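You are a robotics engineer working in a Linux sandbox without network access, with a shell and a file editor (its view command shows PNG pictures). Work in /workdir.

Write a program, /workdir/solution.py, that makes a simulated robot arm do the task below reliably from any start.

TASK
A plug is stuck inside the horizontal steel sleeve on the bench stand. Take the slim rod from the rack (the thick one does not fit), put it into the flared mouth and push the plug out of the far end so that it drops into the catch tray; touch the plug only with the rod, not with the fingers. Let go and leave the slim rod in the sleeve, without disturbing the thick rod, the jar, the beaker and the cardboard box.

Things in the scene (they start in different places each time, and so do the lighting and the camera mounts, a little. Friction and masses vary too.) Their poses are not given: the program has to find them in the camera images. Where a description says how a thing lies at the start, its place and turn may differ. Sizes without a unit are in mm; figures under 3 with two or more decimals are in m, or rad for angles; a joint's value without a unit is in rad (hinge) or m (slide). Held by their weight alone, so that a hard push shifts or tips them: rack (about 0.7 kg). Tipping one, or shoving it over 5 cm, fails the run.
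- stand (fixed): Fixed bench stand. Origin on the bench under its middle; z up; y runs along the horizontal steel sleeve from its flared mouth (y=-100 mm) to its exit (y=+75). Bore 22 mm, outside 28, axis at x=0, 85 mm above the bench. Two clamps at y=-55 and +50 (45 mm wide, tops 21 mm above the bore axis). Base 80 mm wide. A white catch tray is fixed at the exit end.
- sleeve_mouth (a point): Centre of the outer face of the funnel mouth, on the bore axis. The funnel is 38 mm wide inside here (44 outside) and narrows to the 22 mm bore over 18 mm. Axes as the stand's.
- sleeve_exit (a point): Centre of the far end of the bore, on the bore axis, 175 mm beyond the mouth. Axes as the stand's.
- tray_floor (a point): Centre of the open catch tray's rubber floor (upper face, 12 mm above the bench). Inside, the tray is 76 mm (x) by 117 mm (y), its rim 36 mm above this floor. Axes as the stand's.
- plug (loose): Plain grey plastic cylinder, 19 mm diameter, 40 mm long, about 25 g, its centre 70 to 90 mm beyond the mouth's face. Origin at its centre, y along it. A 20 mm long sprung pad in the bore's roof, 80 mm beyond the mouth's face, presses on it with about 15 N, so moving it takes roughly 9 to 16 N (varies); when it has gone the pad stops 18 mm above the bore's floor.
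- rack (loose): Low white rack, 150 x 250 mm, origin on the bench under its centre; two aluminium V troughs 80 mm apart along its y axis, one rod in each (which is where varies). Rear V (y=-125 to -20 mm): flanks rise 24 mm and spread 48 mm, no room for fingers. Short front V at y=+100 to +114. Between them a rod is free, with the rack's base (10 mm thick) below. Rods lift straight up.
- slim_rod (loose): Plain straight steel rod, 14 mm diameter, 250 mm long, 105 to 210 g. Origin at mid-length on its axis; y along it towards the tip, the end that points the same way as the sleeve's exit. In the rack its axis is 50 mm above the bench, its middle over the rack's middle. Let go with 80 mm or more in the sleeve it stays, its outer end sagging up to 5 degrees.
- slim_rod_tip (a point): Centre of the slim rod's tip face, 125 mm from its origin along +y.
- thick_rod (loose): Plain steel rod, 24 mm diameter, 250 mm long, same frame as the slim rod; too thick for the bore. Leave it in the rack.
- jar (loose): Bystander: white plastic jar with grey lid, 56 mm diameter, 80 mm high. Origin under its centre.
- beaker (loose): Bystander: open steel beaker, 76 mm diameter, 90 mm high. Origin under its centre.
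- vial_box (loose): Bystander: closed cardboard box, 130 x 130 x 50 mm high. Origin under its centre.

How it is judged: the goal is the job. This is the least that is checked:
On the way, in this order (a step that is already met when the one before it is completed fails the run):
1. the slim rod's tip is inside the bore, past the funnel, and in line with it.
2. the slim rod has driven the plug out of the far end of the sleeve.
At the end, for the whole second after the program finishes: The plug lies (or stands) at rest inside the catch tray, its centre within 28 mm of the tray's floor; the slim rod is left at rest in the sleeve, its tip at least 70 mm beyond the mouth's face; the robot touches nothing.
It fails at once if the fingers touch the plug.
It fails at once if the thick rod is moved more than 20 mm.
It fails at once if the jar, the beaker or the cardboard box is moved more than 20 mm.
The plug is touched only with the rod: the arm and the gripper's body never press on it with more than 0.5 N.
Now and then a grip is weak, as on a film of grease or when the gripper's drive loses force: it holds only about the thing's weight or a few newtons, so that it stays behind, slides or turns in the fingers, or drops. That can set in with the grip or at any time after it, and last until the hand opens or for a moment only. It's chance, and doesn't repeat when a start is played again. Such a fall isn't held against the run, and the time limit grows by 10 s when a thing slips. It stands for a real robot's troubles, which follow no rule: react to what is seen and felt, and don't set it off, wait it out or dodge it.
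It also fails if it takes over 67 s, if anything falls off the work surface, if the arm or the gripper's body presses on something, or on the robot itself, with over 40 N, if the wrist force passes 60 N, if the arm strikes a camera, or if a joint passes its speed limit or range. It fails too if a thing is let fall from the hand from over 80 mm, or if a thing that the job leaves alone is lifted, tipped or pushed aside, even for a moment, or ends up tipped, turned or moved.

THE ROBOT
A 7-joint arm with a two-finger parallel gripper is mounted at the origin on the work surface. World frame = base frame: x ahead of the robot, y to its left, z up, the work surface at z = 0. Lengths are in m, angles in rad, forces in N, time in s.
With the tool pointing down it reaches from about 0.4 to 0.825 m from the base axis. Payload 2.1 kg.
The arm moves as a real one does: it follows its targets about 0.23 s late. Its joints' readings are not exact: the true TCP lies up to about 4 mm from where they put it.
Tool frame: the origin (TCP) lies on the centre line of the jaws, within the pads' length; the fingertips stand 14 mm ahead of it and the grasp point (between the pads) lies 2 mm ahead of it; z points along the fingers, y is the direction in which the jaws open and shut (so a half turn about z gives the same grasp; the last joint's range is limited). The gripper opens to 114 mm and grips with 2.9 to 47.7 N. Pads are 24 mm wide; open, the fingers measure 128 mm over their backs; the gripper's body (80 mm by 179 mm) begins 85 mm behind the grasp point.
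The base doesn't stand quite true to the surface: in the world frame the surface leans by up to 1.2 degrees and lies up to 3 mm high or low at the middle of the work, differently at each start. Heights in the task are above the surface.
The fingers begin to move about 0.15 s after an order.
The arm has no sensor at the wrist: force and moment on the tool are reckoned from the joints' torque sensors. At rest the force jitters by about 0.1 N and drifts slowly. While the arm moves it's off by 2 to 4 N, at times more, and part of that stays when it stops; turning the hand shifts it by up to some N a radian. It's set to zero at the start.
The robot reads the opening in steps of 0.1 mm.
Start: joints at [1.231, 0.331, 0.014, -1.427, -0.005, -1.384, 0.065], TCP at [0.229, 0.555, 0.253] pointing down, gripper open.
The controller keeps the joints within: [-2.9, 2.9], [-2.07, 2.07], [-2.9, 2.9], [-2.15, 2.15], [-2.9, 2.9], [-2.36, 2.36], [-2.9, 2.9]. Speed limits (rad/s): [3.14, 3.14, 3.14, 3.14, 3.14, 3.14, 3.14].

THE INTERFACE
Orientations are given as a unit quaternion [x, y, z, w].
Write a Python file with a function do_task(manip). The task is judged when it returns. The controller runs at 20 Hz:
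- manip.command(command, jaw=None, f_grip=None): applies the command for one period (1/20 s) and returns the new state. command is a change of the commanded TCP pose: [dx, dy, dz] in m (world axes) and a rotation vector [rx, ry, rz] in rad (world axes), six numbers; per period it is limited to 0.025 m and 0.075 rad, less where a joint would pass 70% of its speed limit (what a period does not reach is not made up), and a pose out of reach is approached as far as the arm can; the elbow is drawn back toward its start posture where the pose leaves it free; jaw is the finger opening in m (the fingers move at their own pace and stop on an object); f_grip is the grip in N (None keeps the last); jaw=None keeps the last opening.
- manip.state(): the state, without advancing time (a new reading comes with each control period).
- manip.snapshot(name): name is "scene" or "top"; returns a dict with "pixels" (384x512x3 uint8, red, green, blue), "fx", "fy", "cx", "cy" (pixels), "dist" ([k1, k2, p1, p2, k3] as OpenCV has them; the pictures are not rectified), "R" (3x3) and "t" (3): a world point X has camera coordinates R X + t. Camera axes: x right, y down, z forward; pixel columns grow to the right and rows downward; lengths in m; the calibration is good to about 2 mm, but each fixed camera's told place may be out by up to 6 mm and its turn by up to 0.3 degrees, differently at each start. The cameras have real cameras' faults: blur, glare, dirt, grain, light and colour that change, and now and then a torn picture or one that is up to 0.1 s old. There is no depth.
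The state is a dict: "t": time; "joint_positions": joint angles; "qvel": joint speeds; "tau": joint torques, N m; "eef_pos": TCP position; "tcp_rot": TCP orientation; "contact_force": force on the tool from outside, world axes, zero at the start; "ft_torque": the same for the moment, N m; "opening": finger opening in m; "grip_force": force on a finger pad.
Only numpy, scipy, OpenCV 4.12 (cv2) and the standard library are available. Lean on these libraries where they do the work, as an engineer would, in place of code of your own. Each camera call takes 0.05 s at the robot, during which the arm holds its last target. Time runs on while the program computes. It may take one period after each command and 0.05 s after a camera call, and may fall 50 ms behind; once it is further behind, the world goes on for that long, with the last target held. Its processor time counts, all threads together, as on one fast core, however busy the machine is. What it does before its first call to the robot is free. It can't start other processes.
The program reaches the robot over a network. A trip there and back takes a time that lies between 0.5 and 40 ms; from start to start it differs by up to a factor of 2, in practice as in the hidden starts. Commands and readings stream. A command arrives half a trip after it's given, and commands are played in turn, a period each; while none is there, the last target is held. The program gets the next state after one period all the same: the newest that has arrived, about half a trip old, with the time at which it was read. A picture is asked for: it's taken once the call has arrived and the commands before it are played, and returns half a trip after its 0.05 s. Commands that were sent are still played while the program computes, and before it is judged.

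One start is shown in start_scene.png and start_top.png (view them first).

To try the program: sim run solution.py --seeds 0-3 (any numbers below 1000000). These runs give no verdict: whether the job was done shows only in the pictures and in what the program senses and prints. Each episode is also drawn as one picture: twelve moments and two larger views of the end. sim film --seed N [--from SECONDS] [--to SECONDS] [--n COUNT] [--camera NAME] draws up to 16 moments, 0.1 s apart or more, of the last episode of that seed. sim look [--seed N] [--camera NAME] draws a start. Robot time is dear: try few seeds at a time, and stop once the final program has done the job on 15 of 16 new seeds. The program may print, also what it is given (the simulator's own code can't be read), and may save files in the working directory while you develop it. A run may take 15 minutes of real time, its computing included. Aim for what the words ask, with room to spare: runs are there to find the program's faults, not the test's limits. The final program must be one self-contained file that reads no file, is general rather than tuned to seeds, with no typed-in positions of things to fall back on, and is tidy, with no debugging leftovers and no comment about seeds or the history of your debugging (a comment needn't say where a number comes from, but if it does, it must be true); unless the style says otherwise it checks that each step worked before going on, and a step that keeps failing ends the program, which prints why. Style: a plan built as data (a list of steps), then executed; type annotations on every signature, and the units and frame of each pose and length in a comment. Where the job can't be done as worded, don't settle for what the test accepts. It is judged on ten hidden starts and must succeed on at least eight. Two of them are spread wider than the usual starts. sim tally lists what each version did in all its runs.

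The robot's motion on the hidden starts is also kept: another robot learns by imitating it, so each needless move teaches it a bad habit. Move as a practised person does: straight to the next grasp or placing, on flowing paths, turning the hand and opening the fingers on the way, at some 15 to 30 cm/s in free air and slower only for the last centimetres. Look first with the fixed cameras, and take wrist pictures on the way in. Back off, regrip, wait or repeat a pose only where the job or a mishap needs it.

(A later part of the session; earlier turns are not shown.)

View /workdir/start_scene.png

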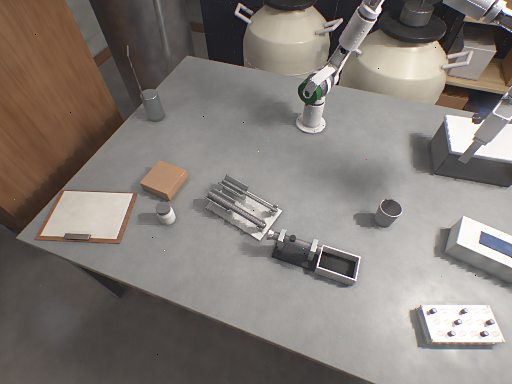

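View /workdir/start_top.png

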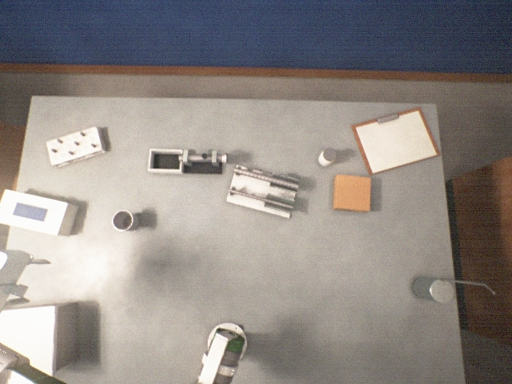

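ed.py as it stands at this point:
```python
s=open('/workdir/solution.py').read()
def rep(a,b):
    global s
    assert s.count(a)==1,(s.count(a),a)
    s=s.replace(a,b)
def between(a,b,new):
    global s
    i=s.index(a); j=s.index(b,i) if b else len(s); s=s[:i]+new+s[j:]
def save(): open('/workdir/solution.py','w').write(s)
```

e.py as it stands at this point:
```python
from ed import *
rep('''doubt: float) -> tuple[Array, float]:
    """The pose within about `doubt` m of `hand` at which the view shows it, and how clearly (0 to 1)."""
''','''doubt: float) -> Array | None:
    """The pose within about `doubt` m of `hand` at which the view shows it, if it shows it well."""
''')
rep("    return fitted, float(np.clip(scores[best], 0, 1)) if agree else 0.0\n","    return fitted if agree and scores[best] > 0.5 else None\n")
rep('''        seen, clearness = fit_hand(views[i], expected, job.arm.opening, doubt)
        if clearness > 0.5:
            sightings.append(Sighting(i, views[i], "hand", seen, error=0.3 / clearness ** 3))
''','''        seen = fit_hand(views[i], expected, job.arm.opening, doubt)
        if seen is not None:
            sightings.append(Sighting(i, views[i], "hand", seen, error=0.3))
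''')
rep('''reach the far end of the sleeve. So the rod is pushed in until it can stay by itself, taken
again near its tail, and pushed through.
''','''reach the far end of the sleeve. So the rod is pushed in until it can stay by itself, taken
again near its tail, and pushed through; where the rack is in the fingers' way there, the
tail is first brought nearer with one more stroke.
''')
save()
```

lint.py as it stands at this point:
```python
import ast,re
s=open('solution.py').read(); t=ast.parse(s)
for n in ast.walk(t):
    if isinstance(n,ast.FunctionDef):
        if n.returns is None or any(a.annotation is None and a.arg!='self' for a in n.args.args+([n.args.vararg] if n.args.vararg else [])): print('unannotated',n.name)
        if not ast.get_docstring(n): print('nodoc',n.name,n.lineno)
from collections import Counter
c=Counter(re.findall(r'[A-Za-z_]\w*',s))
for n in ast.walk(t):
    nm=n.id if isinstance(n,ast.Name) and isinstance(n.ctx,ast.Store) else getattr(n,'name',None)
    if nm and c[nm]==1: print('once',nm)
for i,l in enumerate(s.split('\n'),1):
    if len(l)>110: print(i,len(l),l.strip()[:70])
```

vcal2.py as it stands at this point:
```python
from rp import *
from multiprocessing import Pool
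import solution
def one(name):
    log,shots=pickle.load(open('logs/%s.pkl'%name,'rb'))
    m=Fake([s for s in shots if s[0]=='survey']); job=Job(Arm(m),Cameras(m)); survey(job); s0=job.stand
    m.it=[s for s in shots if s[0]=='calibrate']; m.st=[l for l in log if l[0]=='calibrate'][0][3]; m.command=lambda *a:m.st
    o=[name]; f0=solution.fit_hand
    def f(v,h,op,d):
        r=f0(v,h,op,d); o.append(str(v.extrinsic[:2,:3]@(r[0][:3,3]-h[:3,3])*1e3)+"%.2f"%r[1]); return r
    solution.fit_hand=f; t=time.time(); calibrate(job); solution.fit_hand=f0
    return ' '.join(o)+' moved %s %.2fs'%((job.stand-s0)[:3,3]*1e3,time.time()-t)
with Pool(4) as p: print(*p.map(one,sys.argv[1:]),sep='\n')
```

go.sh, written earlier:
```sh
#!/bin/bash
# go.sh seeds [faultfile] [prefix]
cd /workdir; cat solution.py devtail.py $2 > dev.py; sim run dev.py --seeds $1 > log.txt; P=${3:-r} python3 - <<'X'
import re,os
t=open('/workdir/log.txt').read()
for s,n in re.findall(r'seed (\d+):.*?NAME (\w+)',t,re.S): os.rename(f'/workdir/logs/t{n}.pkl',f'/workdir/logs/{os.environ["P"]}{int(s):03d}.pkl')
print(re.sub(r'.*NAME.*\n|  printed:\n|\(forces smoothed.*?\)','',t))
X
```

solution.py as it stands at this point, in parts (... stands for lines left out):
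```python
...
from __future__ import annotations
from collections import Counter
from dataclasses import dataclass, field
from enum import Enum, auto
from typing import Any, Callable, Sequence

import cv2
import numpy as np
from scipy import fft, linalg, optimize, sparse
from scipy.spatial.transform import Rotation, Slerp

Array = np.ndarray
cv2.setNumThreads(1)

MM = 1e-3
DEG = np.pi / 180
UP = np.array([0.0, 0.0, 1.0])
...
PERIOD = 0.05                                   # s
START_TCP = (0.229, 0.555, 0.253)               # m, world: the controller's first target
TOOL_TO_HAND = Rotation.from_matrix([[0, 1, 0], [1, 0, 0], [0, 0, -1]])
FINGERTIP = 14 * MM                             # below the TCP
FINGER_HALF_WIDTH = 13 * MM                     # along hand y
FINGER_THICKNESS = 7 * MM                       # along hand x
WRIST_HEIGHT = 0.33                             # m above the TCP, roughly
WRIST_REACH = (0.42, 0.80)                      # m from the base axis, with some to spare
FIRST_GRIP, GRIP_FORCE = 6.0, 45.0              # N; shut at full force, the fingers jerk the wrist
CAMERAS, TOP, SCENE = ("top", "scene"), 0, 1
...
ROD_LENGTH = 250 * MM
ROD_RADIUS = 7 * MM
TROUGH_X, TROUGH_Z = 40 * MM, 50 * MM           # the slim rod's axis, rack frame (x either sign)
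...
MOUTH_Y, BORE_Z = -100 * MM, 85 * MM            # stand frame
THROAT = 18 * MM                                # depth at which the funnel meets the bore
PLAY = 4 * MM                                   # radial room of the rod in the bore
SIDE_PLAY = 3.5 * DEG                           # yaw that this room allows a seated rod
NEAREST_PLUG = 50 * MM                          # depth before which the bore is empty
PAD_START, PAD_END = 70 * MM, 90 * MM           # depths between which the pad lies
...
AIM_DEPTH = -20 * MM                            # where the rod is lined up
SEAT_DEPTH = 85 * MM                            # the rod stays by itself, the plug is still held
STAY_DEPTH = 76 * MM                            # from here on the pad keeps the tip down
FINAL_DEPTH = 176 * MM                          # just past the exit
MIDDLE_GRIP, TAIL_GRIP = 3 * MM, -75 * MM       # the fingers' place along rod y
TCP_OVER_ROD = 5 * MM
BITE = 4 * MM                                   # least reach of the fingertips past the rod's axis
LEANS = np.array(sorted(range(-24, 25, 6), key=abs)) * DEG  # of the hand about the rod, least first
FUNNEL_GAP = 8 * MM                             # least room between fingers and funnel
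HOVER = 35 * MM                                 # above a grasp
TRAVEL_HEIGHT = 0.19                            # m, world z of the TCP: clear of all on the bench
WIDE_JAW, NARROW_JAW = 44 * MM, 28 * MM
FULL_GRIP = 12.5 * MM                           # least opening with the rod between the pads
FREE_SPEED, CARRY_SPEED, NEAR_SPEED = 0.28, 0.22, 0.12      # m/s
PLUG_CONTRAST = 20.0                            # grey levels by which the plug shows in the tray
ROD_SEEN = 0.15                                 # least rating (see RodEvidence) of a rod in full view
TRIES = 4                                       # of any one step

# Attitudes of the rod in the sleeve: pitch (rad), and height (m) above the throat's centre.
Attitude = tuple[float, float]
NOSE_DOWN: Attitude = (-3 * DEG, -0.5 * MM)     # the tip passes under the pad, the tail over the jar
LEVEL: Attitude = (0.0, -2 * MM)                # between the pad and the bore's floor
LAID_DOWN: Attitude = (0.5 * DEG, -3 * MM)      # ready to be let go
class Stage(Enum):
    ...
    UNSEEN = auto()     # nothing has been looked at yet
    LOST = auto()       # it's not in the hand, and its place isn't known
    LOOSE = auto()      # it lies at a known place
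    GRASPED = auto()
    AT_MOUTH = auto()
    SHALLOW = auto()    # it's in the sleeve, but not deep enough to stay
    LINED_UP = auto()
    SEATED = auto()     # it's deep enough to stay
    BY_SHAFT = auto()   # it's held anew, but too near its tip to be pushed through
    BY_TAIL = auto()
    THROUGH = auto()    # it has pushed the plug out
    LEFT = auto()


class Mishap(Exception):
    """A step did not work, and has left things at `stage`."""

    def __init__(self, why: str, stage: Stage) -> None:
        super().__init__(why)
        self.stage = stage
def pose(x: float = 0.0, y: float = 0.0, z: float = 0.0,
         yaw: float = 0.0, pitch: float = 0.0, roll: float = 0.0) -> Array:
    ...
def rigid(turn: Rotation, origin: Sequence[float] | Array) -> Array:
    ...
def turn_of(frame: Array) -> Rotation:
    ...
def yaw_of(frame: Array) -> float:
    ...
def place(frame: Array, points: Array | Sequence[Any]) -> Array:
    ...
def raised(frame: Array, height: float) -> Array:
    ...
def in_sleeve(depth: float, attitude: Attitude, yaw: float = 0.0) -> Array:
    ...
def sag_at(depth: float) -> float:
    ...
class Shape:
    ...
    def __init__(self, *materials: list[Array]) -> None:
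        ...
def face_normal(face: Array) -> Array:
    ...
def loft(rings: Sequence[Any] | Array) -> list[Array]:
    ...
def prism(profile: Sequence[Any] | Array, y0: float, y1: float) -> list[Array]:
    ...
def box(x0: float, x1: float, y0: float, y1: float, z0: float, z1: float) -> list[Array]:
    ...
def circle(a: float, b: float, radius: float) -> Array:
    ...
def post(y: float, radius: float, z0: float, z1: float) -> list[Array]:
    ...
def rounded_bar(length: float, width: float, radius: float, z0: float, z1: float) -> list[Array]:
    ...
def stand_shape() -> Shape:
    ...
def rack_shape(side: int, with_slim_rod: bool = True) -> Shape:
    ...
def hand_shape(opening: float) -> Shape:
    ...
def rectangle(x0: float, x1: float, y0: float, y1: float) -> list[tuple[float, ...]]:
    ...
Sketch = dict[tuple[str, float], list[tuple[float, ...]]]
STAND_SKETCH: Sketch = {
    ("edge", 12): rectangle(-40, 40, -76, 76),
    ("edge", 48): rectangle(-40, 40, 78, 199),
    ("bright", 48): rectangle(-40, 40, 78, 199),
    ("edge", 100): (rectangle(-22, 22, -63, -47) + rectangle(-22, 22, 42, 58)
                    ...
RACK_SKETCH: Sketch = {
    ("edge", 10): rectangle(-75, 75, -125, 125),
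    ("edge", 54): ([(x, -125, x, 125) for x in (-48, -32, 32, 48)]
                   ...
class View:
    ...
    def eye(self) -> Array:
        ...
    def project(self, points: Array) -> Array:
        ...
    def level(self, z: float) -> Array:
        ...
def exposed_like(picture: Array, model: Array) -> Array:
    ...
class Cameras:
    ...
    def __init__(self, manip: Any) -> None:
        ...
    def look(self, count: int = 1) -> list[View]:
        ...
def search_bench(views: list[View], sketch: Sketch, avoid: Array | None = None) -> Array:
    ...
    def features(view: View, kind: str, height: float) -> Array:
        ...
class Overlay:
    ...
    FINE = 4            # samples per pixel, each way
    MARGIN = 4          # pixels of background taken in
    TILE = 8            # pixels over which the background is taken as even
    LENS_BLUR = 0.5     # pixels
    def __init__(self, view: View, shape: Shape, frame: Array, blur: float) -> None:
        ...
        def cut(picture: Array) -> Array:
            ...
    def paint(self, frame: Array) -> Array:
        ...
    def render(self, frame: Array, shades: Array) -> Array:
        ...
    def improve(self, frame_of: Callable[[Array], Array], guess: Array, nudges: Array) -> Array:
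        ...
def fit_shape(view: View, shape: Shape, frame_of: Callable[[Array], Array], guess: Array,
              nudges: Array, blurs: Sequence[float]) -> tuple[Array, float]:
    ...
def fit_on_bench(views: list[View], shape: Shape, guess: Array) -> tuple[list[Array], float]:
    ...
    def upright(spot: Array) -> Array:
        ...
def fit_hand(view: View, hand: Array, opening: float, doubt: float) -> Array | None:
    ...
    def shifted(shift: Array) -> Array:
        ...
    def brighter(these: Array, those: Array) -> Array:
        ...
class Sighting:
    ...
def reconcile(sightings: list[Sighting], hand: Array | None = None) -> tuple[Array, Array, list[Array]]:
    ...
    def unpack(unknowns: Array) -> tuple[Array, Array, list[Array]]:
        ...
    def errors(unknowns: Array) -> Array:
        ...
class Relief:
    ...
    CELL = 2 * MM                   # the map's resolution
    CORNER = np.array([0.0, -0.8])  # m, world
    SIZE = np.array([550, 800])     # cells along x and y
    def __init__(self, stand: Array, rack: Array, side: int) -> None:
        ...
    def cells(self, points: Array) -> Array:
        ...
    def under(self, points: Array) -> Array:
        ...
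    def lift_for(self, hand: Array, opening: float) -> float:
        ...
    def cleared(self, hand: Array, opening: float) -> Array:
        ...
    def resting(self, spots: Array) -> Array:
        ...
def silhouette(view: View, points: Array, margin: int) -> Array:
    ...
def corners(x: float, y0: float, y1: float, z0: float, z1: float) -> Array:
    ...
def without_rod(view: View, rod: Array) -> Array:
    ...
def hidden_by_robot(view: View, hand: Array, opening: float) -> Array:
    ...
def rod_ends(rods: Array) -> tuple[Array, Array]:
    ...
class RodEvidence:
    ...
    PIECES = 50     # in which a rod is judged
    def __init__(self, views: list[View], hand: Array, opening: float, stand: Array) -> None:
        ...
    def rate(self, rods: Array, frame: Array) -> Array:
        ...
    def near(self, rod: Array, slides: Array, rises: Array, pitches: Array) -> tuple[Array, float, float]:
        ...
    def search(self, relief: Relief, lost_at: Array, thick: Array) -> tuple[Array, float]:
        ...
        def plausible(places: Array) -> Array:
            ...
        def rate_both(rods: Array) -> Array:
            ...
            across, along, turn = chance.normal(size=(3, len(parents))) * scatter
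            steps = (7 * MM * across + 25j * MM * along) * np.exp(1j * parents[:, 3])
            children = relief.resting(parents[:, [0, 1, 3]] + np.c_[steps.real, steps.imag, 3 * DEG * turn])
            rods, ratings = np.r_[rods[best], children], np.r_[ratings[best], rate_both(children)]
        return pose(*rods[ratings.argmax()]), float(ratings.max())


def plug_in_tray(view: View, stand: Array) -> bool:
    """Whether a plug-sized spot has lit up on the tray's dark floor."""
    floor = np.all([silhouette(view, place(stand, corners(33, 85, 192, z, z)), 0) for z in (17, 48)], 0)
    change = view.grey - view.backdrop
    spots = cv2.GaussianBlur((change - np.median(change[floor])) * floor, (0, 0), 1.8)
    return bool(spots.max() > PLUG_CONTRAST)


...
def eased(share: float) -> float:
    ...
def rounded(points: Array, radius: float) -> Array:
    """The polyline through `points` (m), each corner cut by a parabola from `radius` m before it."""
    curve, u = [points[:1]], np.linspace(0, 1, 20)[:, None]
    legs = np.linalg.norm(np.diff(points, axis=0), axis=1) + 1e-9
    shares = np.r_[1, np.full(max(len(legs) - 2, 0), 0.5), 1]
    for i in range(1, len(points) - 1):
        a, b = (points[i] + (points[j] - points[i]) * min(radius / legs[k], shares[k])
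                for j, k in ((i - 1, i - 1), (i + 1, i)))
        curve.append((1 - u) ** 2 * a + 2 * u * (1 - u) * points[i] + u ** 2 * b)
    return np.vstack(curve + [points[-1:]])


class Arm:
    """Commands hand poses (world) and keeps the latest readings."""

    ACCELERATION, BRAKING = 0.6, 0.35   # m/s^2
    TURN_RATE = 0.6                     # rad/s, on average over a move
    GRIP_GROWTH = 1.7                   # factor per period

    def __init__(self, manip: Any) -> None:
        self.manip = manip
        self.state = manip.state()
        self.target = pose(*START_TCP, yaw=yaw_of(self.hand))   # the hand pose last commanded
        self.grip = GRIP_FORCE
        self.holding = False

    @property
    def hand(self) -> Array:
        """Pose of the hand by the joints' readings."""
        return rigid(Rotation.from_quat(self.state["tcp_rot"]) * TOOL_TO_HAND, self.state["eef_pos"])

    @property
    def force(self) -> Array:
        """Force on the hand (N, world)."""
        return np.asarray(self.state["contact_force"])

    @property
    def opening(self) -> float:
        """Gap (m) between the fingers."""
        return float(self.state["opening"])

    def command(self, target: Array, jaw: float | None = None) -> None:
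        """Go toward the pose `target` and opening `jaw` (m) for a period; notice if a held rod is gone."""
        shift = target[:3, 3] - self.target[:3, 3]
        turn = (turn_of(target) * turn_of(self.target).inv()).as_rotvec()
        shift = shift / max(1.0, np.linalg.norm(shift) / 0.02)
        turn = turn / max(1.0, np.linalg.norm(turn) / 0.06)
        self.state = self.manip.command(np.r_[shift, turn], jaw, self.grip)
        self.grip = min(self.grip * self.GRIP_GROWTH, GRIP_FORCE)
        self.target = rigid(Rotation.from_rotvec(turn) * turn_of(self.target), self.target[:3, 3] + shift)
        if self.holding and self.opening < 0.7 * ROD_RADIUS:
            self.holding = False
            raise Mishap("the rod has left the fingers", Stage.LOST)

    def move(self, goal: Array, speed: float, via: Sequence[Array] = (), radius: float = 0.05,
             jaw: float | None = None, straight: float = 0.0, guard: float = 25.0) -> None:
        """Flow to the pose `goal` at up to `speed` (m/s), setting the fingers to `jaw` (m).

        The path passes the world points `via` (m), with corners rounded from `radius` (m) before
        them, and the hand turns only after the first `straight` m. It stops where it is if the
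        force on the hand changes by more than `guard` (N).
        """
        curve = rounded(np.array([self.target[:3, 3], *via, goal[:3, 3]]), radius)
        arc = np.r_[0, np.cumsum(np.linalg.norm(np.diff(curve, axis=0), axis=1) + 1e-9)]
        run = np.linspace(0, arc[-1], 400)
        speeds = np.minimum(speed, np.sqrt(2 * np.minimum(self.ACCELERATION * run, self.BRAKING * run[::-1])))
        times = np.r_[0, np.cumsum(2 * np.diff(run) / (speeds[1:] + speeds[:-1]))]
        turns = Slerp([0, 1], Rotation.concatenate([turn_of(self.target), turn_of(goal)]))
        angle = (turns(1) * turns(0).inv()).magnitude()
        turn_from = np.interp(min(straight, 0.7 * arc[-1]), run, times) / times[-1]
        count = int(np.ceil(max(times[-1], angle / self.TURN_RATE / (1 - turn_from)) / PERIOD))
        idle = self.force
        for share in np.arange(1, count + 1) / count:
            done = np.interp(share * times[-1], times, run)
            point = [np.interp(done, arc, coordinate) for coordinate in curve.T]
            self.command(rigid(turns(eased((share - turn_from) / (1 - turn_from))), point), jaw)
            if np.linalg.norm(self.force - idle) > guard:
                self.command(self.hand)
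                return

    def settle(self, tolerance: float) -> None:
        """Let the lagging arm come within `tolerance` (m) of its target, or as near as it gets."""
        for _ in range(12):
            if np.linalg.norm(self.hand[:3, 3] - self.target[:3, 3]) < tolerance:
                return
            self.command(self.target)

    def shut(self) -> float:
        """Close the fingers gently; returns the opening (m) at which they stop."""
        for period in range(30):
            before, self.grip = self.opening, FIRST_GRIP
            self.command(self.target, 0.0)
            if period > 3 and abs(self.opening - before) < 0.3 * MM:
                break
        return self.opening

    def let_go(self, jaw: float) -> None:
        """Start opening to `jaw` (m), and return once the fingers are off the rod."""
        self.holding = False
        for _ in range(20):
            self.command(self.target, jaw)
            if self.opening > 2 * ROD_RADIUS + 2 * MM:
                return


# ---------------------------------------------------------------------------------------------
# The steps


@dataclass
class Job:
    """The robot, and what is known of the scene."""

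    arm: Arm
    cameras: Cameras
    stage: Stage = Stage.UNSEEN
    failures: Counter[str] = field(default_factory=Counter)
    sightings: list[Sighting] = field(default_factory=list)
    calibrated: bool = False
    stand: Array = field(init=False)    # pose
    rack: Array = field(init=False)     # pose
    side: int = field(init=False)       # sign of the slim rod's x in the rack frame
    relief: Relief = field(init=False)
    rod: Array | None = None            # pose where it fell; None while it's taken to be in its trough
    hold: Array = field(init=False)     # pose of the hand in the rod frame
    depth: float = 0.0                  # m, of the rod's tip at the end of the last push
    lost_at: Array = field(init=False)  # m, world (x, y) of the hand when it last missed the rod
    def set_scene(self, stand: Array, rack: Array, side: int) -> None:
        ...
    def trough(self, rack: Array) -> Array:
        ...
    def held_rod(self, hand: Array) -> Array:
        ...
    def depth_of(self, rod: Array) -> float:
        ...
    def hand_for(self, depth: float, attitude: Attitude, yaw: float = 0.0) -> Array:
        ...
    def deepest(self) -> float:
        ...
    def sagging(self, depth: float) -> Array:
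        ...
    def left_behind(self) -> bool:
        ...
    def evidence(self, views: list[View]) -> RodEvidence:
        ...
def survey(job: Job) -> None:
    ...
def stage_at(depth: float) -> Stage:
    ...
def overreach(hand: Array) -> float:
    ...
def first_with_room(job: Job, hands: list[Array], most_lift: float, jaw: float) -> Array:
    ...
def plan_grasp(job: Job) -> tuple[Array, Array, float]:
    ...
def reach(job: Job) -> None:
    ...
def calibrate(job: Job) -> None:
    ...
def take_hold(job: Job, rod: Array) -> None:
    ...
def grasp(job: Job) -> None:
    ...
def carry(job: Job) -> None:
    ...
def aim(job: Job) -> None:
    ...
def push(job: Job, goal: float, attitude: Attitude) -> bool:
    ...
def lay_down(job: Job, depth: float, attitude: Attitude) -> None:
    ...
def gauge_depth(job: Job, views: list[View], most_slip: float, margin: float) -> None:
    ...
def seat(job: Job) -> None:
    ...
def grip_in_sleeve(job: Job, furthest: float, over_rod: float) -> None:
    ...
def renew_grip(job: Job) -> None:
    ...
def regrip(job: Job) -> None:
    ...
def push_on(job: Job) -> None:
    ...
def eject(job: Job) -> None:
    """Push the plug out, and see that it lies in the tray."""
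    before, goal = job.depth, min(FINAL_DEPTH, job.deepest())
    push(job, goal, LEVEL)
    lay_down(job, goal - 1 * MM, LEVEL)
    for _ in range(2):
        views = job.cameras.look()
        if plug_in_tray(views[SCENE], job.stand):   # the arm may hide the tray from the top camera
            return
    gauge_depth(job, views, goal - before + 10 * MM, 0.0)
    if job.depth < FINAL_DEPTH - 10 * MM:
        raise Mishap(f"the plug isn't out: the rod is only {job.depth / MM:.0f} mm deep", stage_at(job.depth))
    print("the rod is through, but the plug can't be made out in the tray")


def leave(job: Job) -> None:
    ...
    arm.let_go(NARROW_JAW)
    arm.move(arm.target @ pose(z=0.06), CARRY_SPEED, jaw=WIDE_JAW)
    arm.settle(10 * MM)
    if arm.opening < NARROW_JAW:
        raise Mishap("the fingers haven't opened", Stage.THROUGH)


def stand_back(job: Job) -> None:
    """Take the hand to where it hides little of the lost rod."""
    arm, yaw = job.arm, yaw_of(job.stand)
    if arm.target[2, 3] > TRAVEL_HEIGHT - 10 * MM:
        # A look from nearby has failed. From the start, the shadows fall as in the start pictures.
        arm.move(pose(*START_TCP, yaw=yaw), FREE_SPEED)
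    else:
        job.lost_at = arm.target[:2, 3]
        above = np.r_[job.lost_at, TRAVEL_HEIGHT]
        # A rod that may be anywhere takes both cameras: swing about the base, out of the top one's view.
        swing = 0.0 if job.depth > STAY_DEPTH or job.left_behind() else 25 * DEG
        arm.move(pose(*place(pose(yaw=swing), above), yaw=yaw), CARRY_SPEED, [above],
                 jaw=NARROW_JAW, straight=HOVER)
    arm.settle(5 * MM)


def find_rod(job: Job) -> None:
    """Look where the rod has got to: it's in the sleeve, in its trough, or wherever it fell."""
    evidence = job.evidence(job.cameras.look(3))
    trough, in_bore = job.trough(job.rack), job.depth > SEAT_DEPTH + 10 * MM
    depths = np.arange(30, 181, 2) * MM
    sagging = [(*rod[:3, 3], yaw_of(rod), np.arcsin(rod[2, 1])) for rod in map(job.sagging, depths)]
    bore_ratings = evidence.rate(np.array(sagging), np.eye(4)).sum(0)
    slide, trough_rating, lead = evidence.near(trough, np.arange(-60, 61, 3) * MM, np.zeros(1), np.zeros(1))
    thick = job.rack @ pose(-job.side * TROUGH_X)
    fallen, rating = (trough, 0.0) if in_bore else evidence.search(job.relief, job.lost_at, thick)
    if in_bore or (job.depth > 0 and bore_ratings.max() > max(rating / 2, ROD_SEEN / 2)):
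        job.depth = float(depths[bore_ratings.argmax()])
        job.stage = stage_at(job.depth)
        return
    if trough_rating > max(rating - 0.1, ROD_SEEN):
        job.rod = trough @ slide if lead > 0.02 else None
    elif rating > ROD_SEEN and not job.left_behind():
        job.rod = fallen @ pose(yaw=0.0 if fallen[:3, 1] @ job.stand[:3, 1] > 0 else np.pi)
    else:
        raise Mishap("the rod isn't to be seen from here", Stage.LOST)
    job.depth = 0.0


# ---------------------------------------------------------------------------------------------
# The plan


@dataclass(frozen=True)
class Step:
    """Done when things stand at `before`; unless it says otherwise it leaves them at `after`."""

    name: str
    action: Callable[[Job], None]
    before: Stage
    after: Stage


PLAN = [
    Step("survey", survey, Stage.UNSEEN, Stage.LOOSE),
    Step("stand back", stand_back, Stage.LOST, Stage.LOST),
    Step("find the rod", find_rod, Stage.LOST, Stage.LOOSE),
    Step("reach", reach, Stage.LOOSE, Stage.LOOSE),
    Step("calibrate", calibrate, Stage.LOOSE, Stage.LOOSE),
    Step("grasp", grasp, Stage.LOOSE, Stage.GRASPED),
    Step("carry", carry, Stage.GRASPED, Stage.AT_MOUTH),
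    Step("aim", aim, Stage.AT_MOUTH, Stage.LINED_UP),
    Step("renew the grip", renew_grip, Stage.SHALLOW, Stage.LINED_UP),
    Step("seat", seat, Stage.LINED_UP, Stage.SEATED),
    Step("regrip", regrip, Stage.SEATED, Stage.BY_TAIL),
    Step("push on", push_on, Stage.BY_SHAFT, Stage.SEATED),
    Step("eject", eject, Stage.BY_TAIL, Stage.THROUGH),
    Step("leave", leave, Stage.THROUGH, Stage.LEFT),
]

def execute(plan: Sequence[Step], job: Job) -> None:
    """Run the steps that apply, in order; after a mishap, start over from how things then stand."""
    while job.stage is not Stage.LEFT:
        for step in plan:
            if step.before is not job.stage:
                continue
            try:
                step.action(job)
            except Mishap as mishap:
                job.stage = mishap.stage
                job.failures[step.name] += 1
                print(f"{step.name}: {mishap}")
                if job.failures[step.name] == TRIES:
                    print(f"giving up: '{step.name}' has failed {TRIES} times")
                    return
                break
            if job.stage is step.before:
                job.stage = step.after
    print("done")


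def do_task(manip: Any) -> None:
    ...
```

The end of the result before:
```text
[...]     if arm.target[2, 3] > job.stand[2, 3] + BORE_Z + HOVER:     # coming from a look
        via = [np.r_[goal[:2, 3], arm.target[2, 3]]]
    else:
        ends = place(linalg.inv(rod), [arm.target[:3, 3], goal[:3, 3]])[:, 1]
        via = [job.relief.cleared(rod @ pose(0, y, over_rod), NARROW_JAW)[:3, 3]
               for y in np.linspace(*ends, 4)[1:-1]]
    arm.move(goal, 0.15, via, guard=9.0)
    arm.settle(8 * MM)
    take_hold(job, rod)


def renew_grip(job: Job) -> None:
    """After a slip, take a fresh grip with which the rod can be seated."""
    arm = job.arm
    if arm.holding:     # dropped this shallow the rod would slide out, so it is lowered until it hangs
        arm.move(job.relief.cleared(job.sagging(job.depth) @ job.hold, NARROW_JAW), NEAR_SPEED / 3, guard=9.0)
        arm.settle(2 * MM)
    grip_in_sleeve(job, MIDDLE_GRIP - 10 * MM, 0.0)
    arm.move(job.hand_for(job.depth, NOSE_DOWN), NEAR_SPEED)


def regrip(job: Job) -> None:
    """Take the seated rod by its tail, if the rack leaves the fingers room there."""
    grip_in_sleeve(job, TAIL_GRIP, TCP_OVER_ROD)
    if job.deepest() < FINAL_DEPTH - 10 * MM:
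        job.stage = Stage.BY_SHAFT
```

```bash
cd /workdir && cat > fin.sh <<'X'
#!/bin/bash
cd /workdir; sim run solution.py --seeds $1 > log.txt; sed 's/(forces smoothed[^)]*)//; /printed:/d; /drawn/d' log.txt; sim tally | tail -1
python3 - <<'Y'
import re,cv2,numpy as np
fs=re.findall(r'seed (\d+) drawn, picture: (\S+)',open('log.txt').read()); o=[]
for s,f in fs:
    a=cv2.imread(f)[675:]; im=np.hstack([cv2.resize(a[110:290,120:440],None,fx=1.6,fy=1.6,interpolation=cv2.INTER_CUBIC),cv2.resize(a[160:340,740:1060],None,fx=1.6,fy=1.6,interpolation=cv2.INTER_CUBIC)])
    o.append(cv2.putText(im,s,(5,20),0,.7,(0,255,255),2))
cv2.imwrite('ends.png',np.vstack(o))
Y
X
chmod +x fin.sh; ./fin.sh 104-107
```

View /workdir/ends.png

```text
seed 104: ran (16.2 s, 0.97 s of it while the program computed)
  peaks : {'wrist_N': 7.95, 'joint_speed': 0.2}
    done
seed 105: ran (16.48 s, 0.97 s of it while the program computed)
  peaks : {'wrist_N': 7.76, 'joint_speed': 0.24}
    done
seed 106: ran (16.42 s, 0.91 s of it while the program computed)
  peaks : {'wrist_N': 8.48, 'joint_speed': 0.3}
    done
seed 107: ran (16.92 s, 0.96 s of it while the program computed)
  peaks : {'wrist_N': 6.54, 'joint_speed': 0.25}
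    done
4 run
version 28, solution.py as it stands: 4 runs, on seeds 104-107; peak wrist force 8 N, highest fall 32 mm, largest shift of a thing to be left alone 1 mm
```

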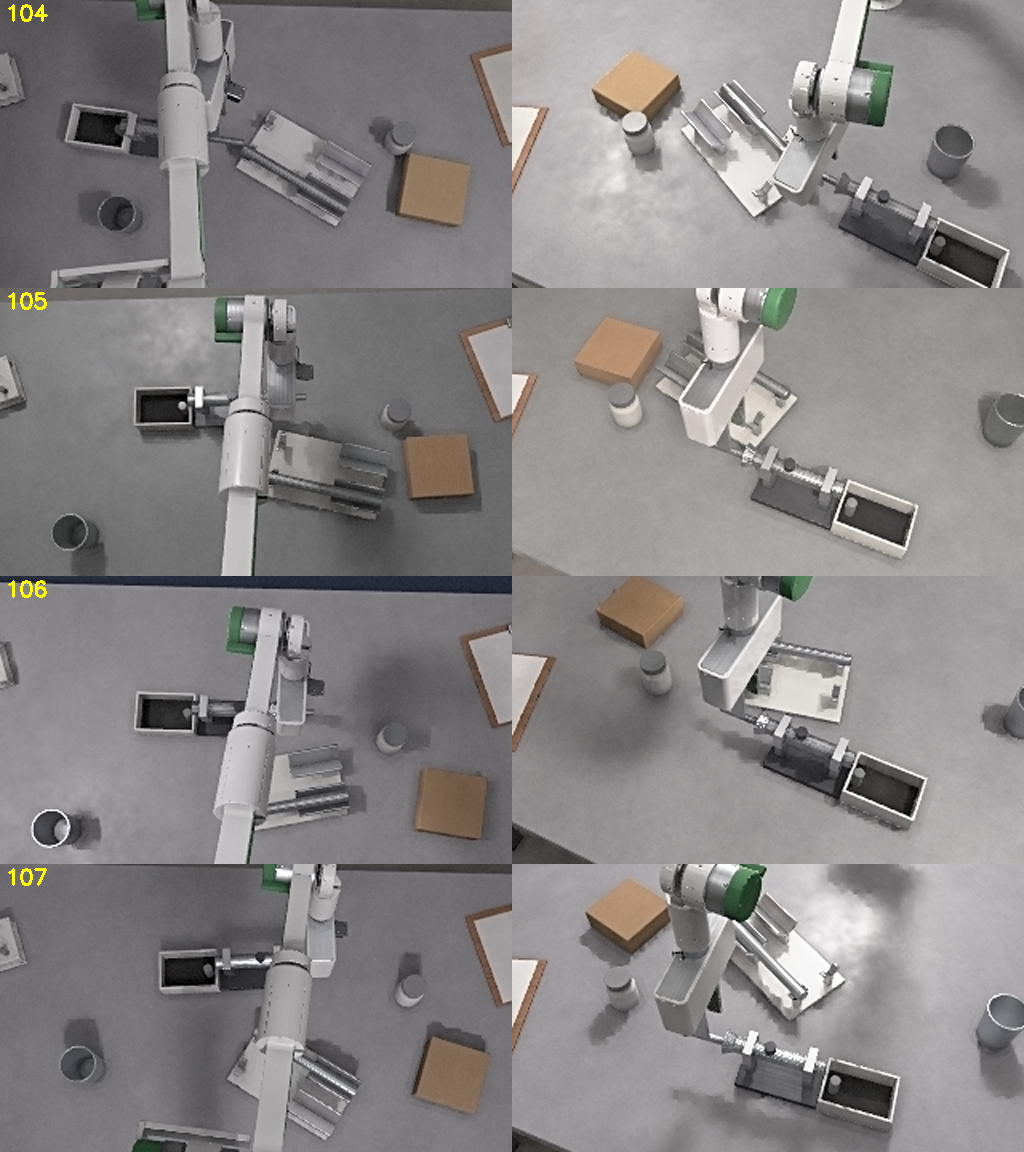

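```bash
cd /workdir && sim film --seed 4 --from 21.1 --to 23.2 --n 4 --camera top > l2.txt; python3 - <<'X'
import cv2,numpy as np,re
a=cv2.imread(re.search(r'/\S+png',open('l2.txt').read())[0])
F=[a[r*450:(r+1)*450,c*600:(c+1)*600] for r in(0,1) for c in(0,1)]
cv2.imwrite('z.png',np.hstack([cv2.resize(f[175:220,205:265],None,fx=6,fy=6,interpolation=cv2.INTER_CUBIC) for f in F]))
X
./fin.sh 108-111
```

View /workdir/z.png

View /workdir/ends.png

```text
seed 108: ran (15.95 s, 1.07 s of it while the program computed)
  peaks : {'wrist_N': 6.4, 'joint_speed': 0.2}
    done
seed 109: ran (16.11 s, 1.05 s of it while the program computed)
  peaks : {'wrist_N': 6.35, 'joint_speed': 0.2}
    done
seed 110: ran (16.72 s, 0.76 s of it while the program computed)
  peaks : {'wrist_N': 6.17, 'joint_speed': 0.28}
    done
seed 111: ran (15.79 s, 0.72 s of it while the program computed)
  peaks : {'wrist_N': 5.95, 'joint_speed': 0.33}
    done
4 run
version 28, solution.py as it stands: 8 runs, on seeds 104-111; peak wrist force 8 N, highest fall 33 mm, largest shift of a thing to be left alone 5 mm
```

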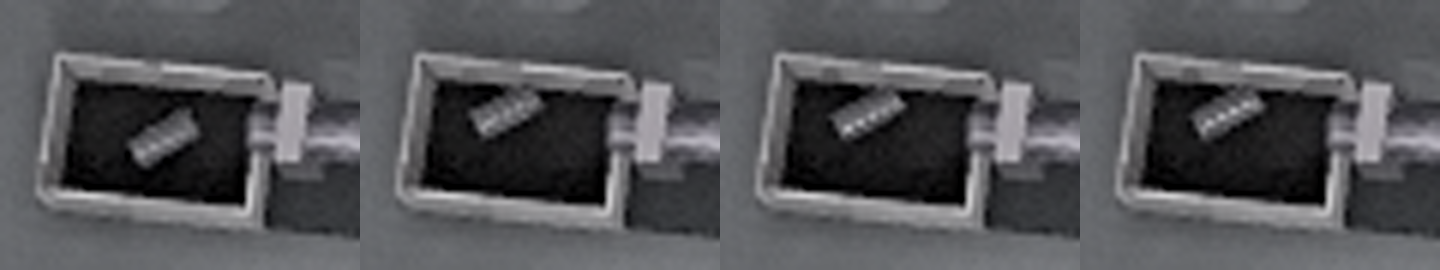

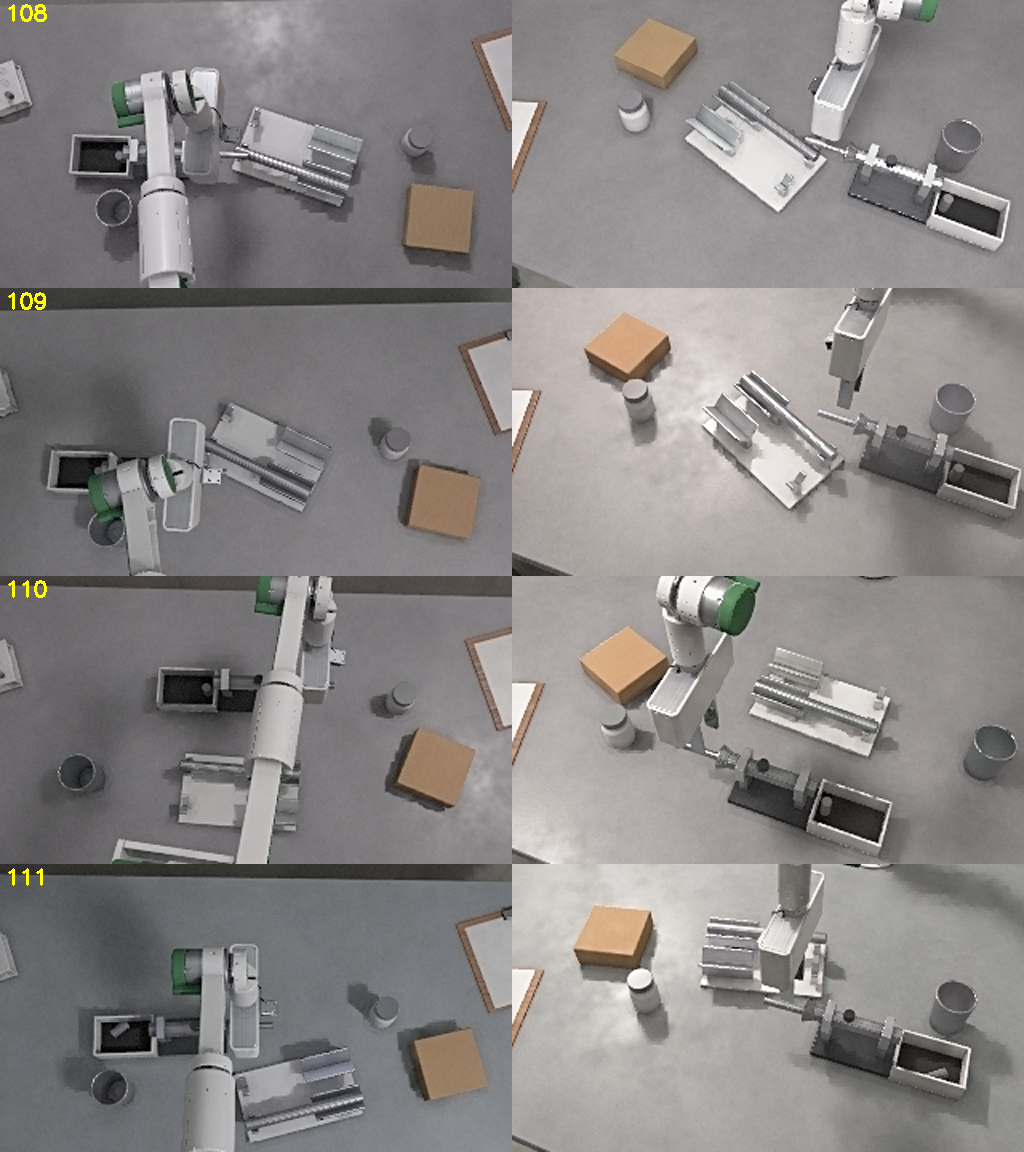

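```bash
cd /workdir && cat > ov.py <<'X'
import cv2,numpy as np,re,subprocess,sys
rows=[]
for s in sys.argv[3:]:
    t=subprocess.run(f'sim film --seed {s} --from {sys.argv[1]} --to {sys.argv[2]} --n 4 --camera top',shell=True,capture_output=True,text=True).stdout
    a=cv2.imread(re.search(r'/\S+png',t)[0],0); g=[a[r*450:(r+1)*450,c*600:(c+1)*600] for r in(0,1) for c in(0,1)]
    rows.append(np.hstack([cv2.resize(np.dstack([g[0],g[0],x])[160:290,230:430],None,fx=3,fy=3,interpolation=cv2.INTER_CUBIC) for x in g[1:]]))
cv2.imwrite('z.png',np.vstack(rows))
X
python3 ov.py 2 15.5 108 109 110 111
```

View /workdir/z.png

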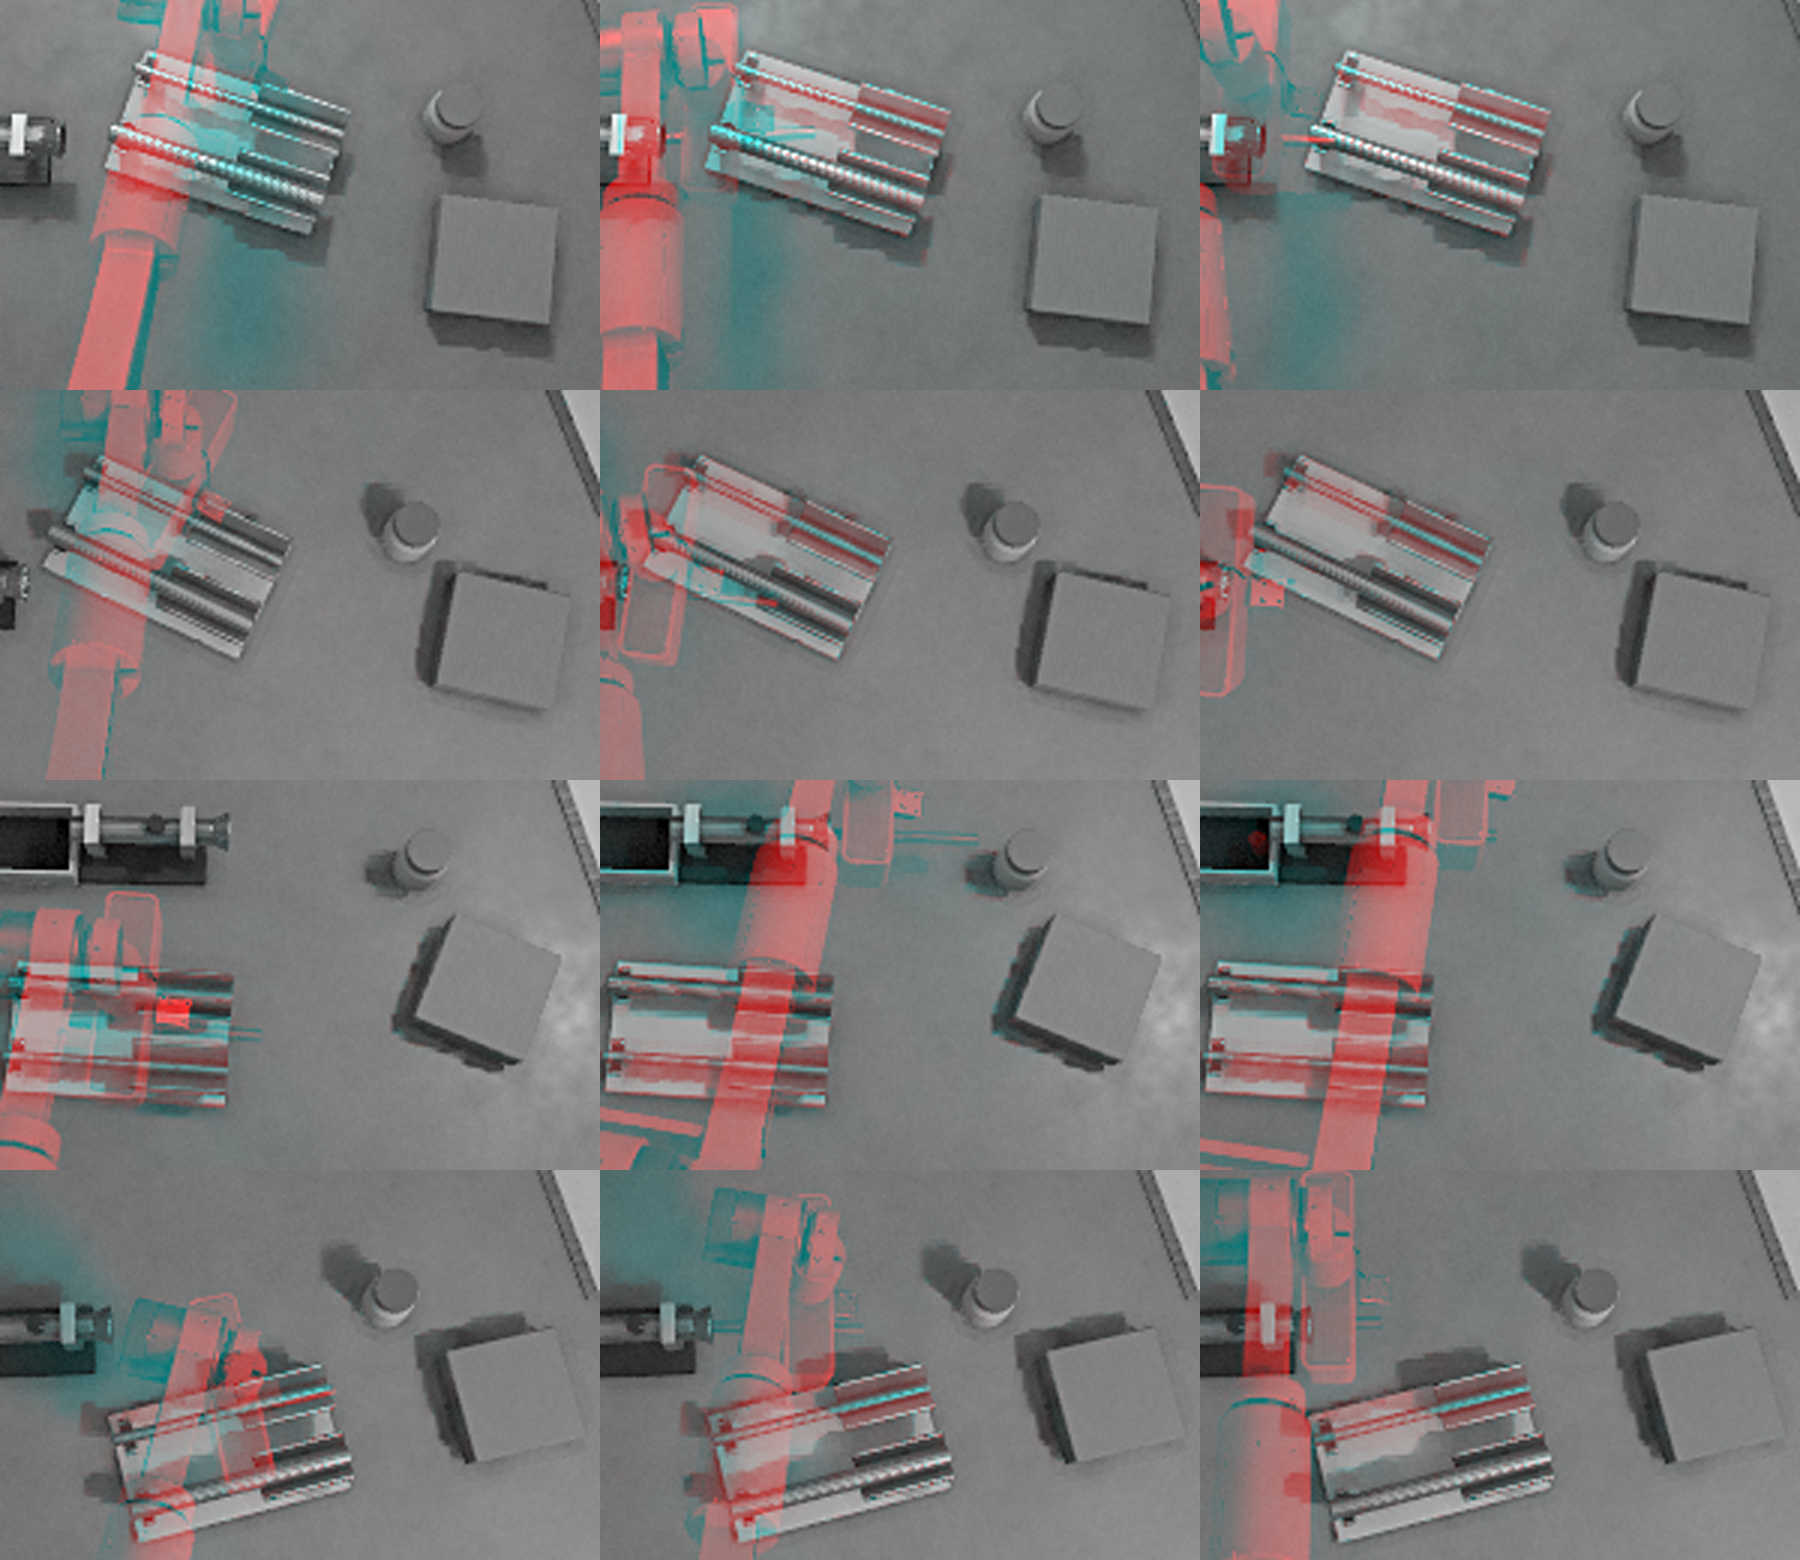

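```bash
cd /workdir && export OMP_NUM_THREADS=1 OPENBLAS_NUM_THREADS=1; cat > e.py <<'X'
from ed import *
rep('''def plug_in_tray(view: View, stand: Array) -> bool:
    """Whether a plug-sized spot has lit up on the tray's dark floor."""
''','''def plug_in_tray(view: View, stand: Array) -> Array | None:
    """The pixel at which a plug-sized spot has lit up on the tray's dark floor, if one has."""
''')
rep('''    return bool(spots.max() > PLUG_CONTRAST)
''','''    if spots.max() < PLUG_CONTRAST:
        return None
    return np.array(ndimage.center_of_mass(np.maximum(spots - spots.max() / 2, 0)))[::-1]
''')
rep("import fft, linalg, optimize","import fft, linalg, ndimage, optimize")
rep('''        if plug_in_tray(views[SCENE], job.stand):   # the arm may hide the tray from the top camera
            return
''','''        job.plug = plug_in_tray(views[SCENE], job.stand)    # the arm may hide it from the top camera
        if job.plug is not None:
            return
''')
rep('''    lost_at: Array = field''','''    plug: Array | None = None           # pixel of the scene camera at which it was last seen in the tray
    lost_at: Array = field''')
rep('''    LEFT = auto()
''','''    LEFT = auto()
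    DONE = auto()       # and the plug is at rest
''')
rep('''def stand_back(''','''def watch_plug(job: Job) -> None:
    """See that the plug is at rest: one that lands on its side may roll about the tray."""
    for _ in range(8):
        before, job.plug = job.plug, plug_in_tray(job.cameras.look()[SCENE], job.stand)
        if before is None or job.plug is None:
            if before is job.plug:
                print("the plug can't be made out in the tray")
                return
        elif np.linalg.norm(job.plug - before) < PLUG_JITTER:
            return
        for _ in range(8):
            job.arm.command(job.arm.target)
    raise Mishap("the plug is still rolling", Stage.LEFT)


def stand_back(''')
rep('''    print("the rod is through, but the plug can't be made out in the tray")
''','')
rep('''ROD_SEEN = ''','''PLUG_JITTER = 0.8                               # pixels by which it may seem to move when at rest
ROD_SEEN = ''')
rep('''Stage.THROUGH, Stage.LEFT),
''','''Stage.THROUGH, Stage.LEFT),
    Step("watch the plug", watch_plug, Stage.LEFT, Stage.DONE),
''')
rep("while job.stage is not Stage.LEFT:","while job.stage is not Stage.DONE:")
rep('''"""Push the plug out, and see that it lies in the tray."""''','''"""Push the plug out, and see that it lies in the tray, or failing that, that the rod is through."""''')
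save()
X
python3 e.py; python3 lint.py | grep -v nodoc; cat > f.py <<'X'
_pit=plug_in_tray
def plug_in_tray(v,s):
    r=_pit(v,s); print('PLUG',r if r is None else r.round(2)); return r
X
./go.sh 111,105 f.py; python3 vcal2.py r111 2>&1 | tail -1 >/dev/null
```

```text
once do_task
once annotations
once numpy
seed 111: ran (16.03 s, 0.47 s of it while the program computed)
  peaks : {'wrist_N': 5.94, 'joint_speed': 0.33}
    PLUG [340.35 238.51]
    PLUG [347.67 247.9 ]
    PLUG [347.66 247.87]
    done
seed 105: ran (16.84 s, 0.72 s of it while the program computed)
  peaks : {'wrist_N': 7.53, 'joint_speed': 0.24}
    PLUG [300.39 253.39]
    PLUG [300.84 251.54]
    PLUG [300.72 251.74]
    done
seed 105 drawn, picture: /workdir/pics/film_78_105.png
seed 111 drawn, picture: /workdir/pics/film_78_111.png
2 run
```

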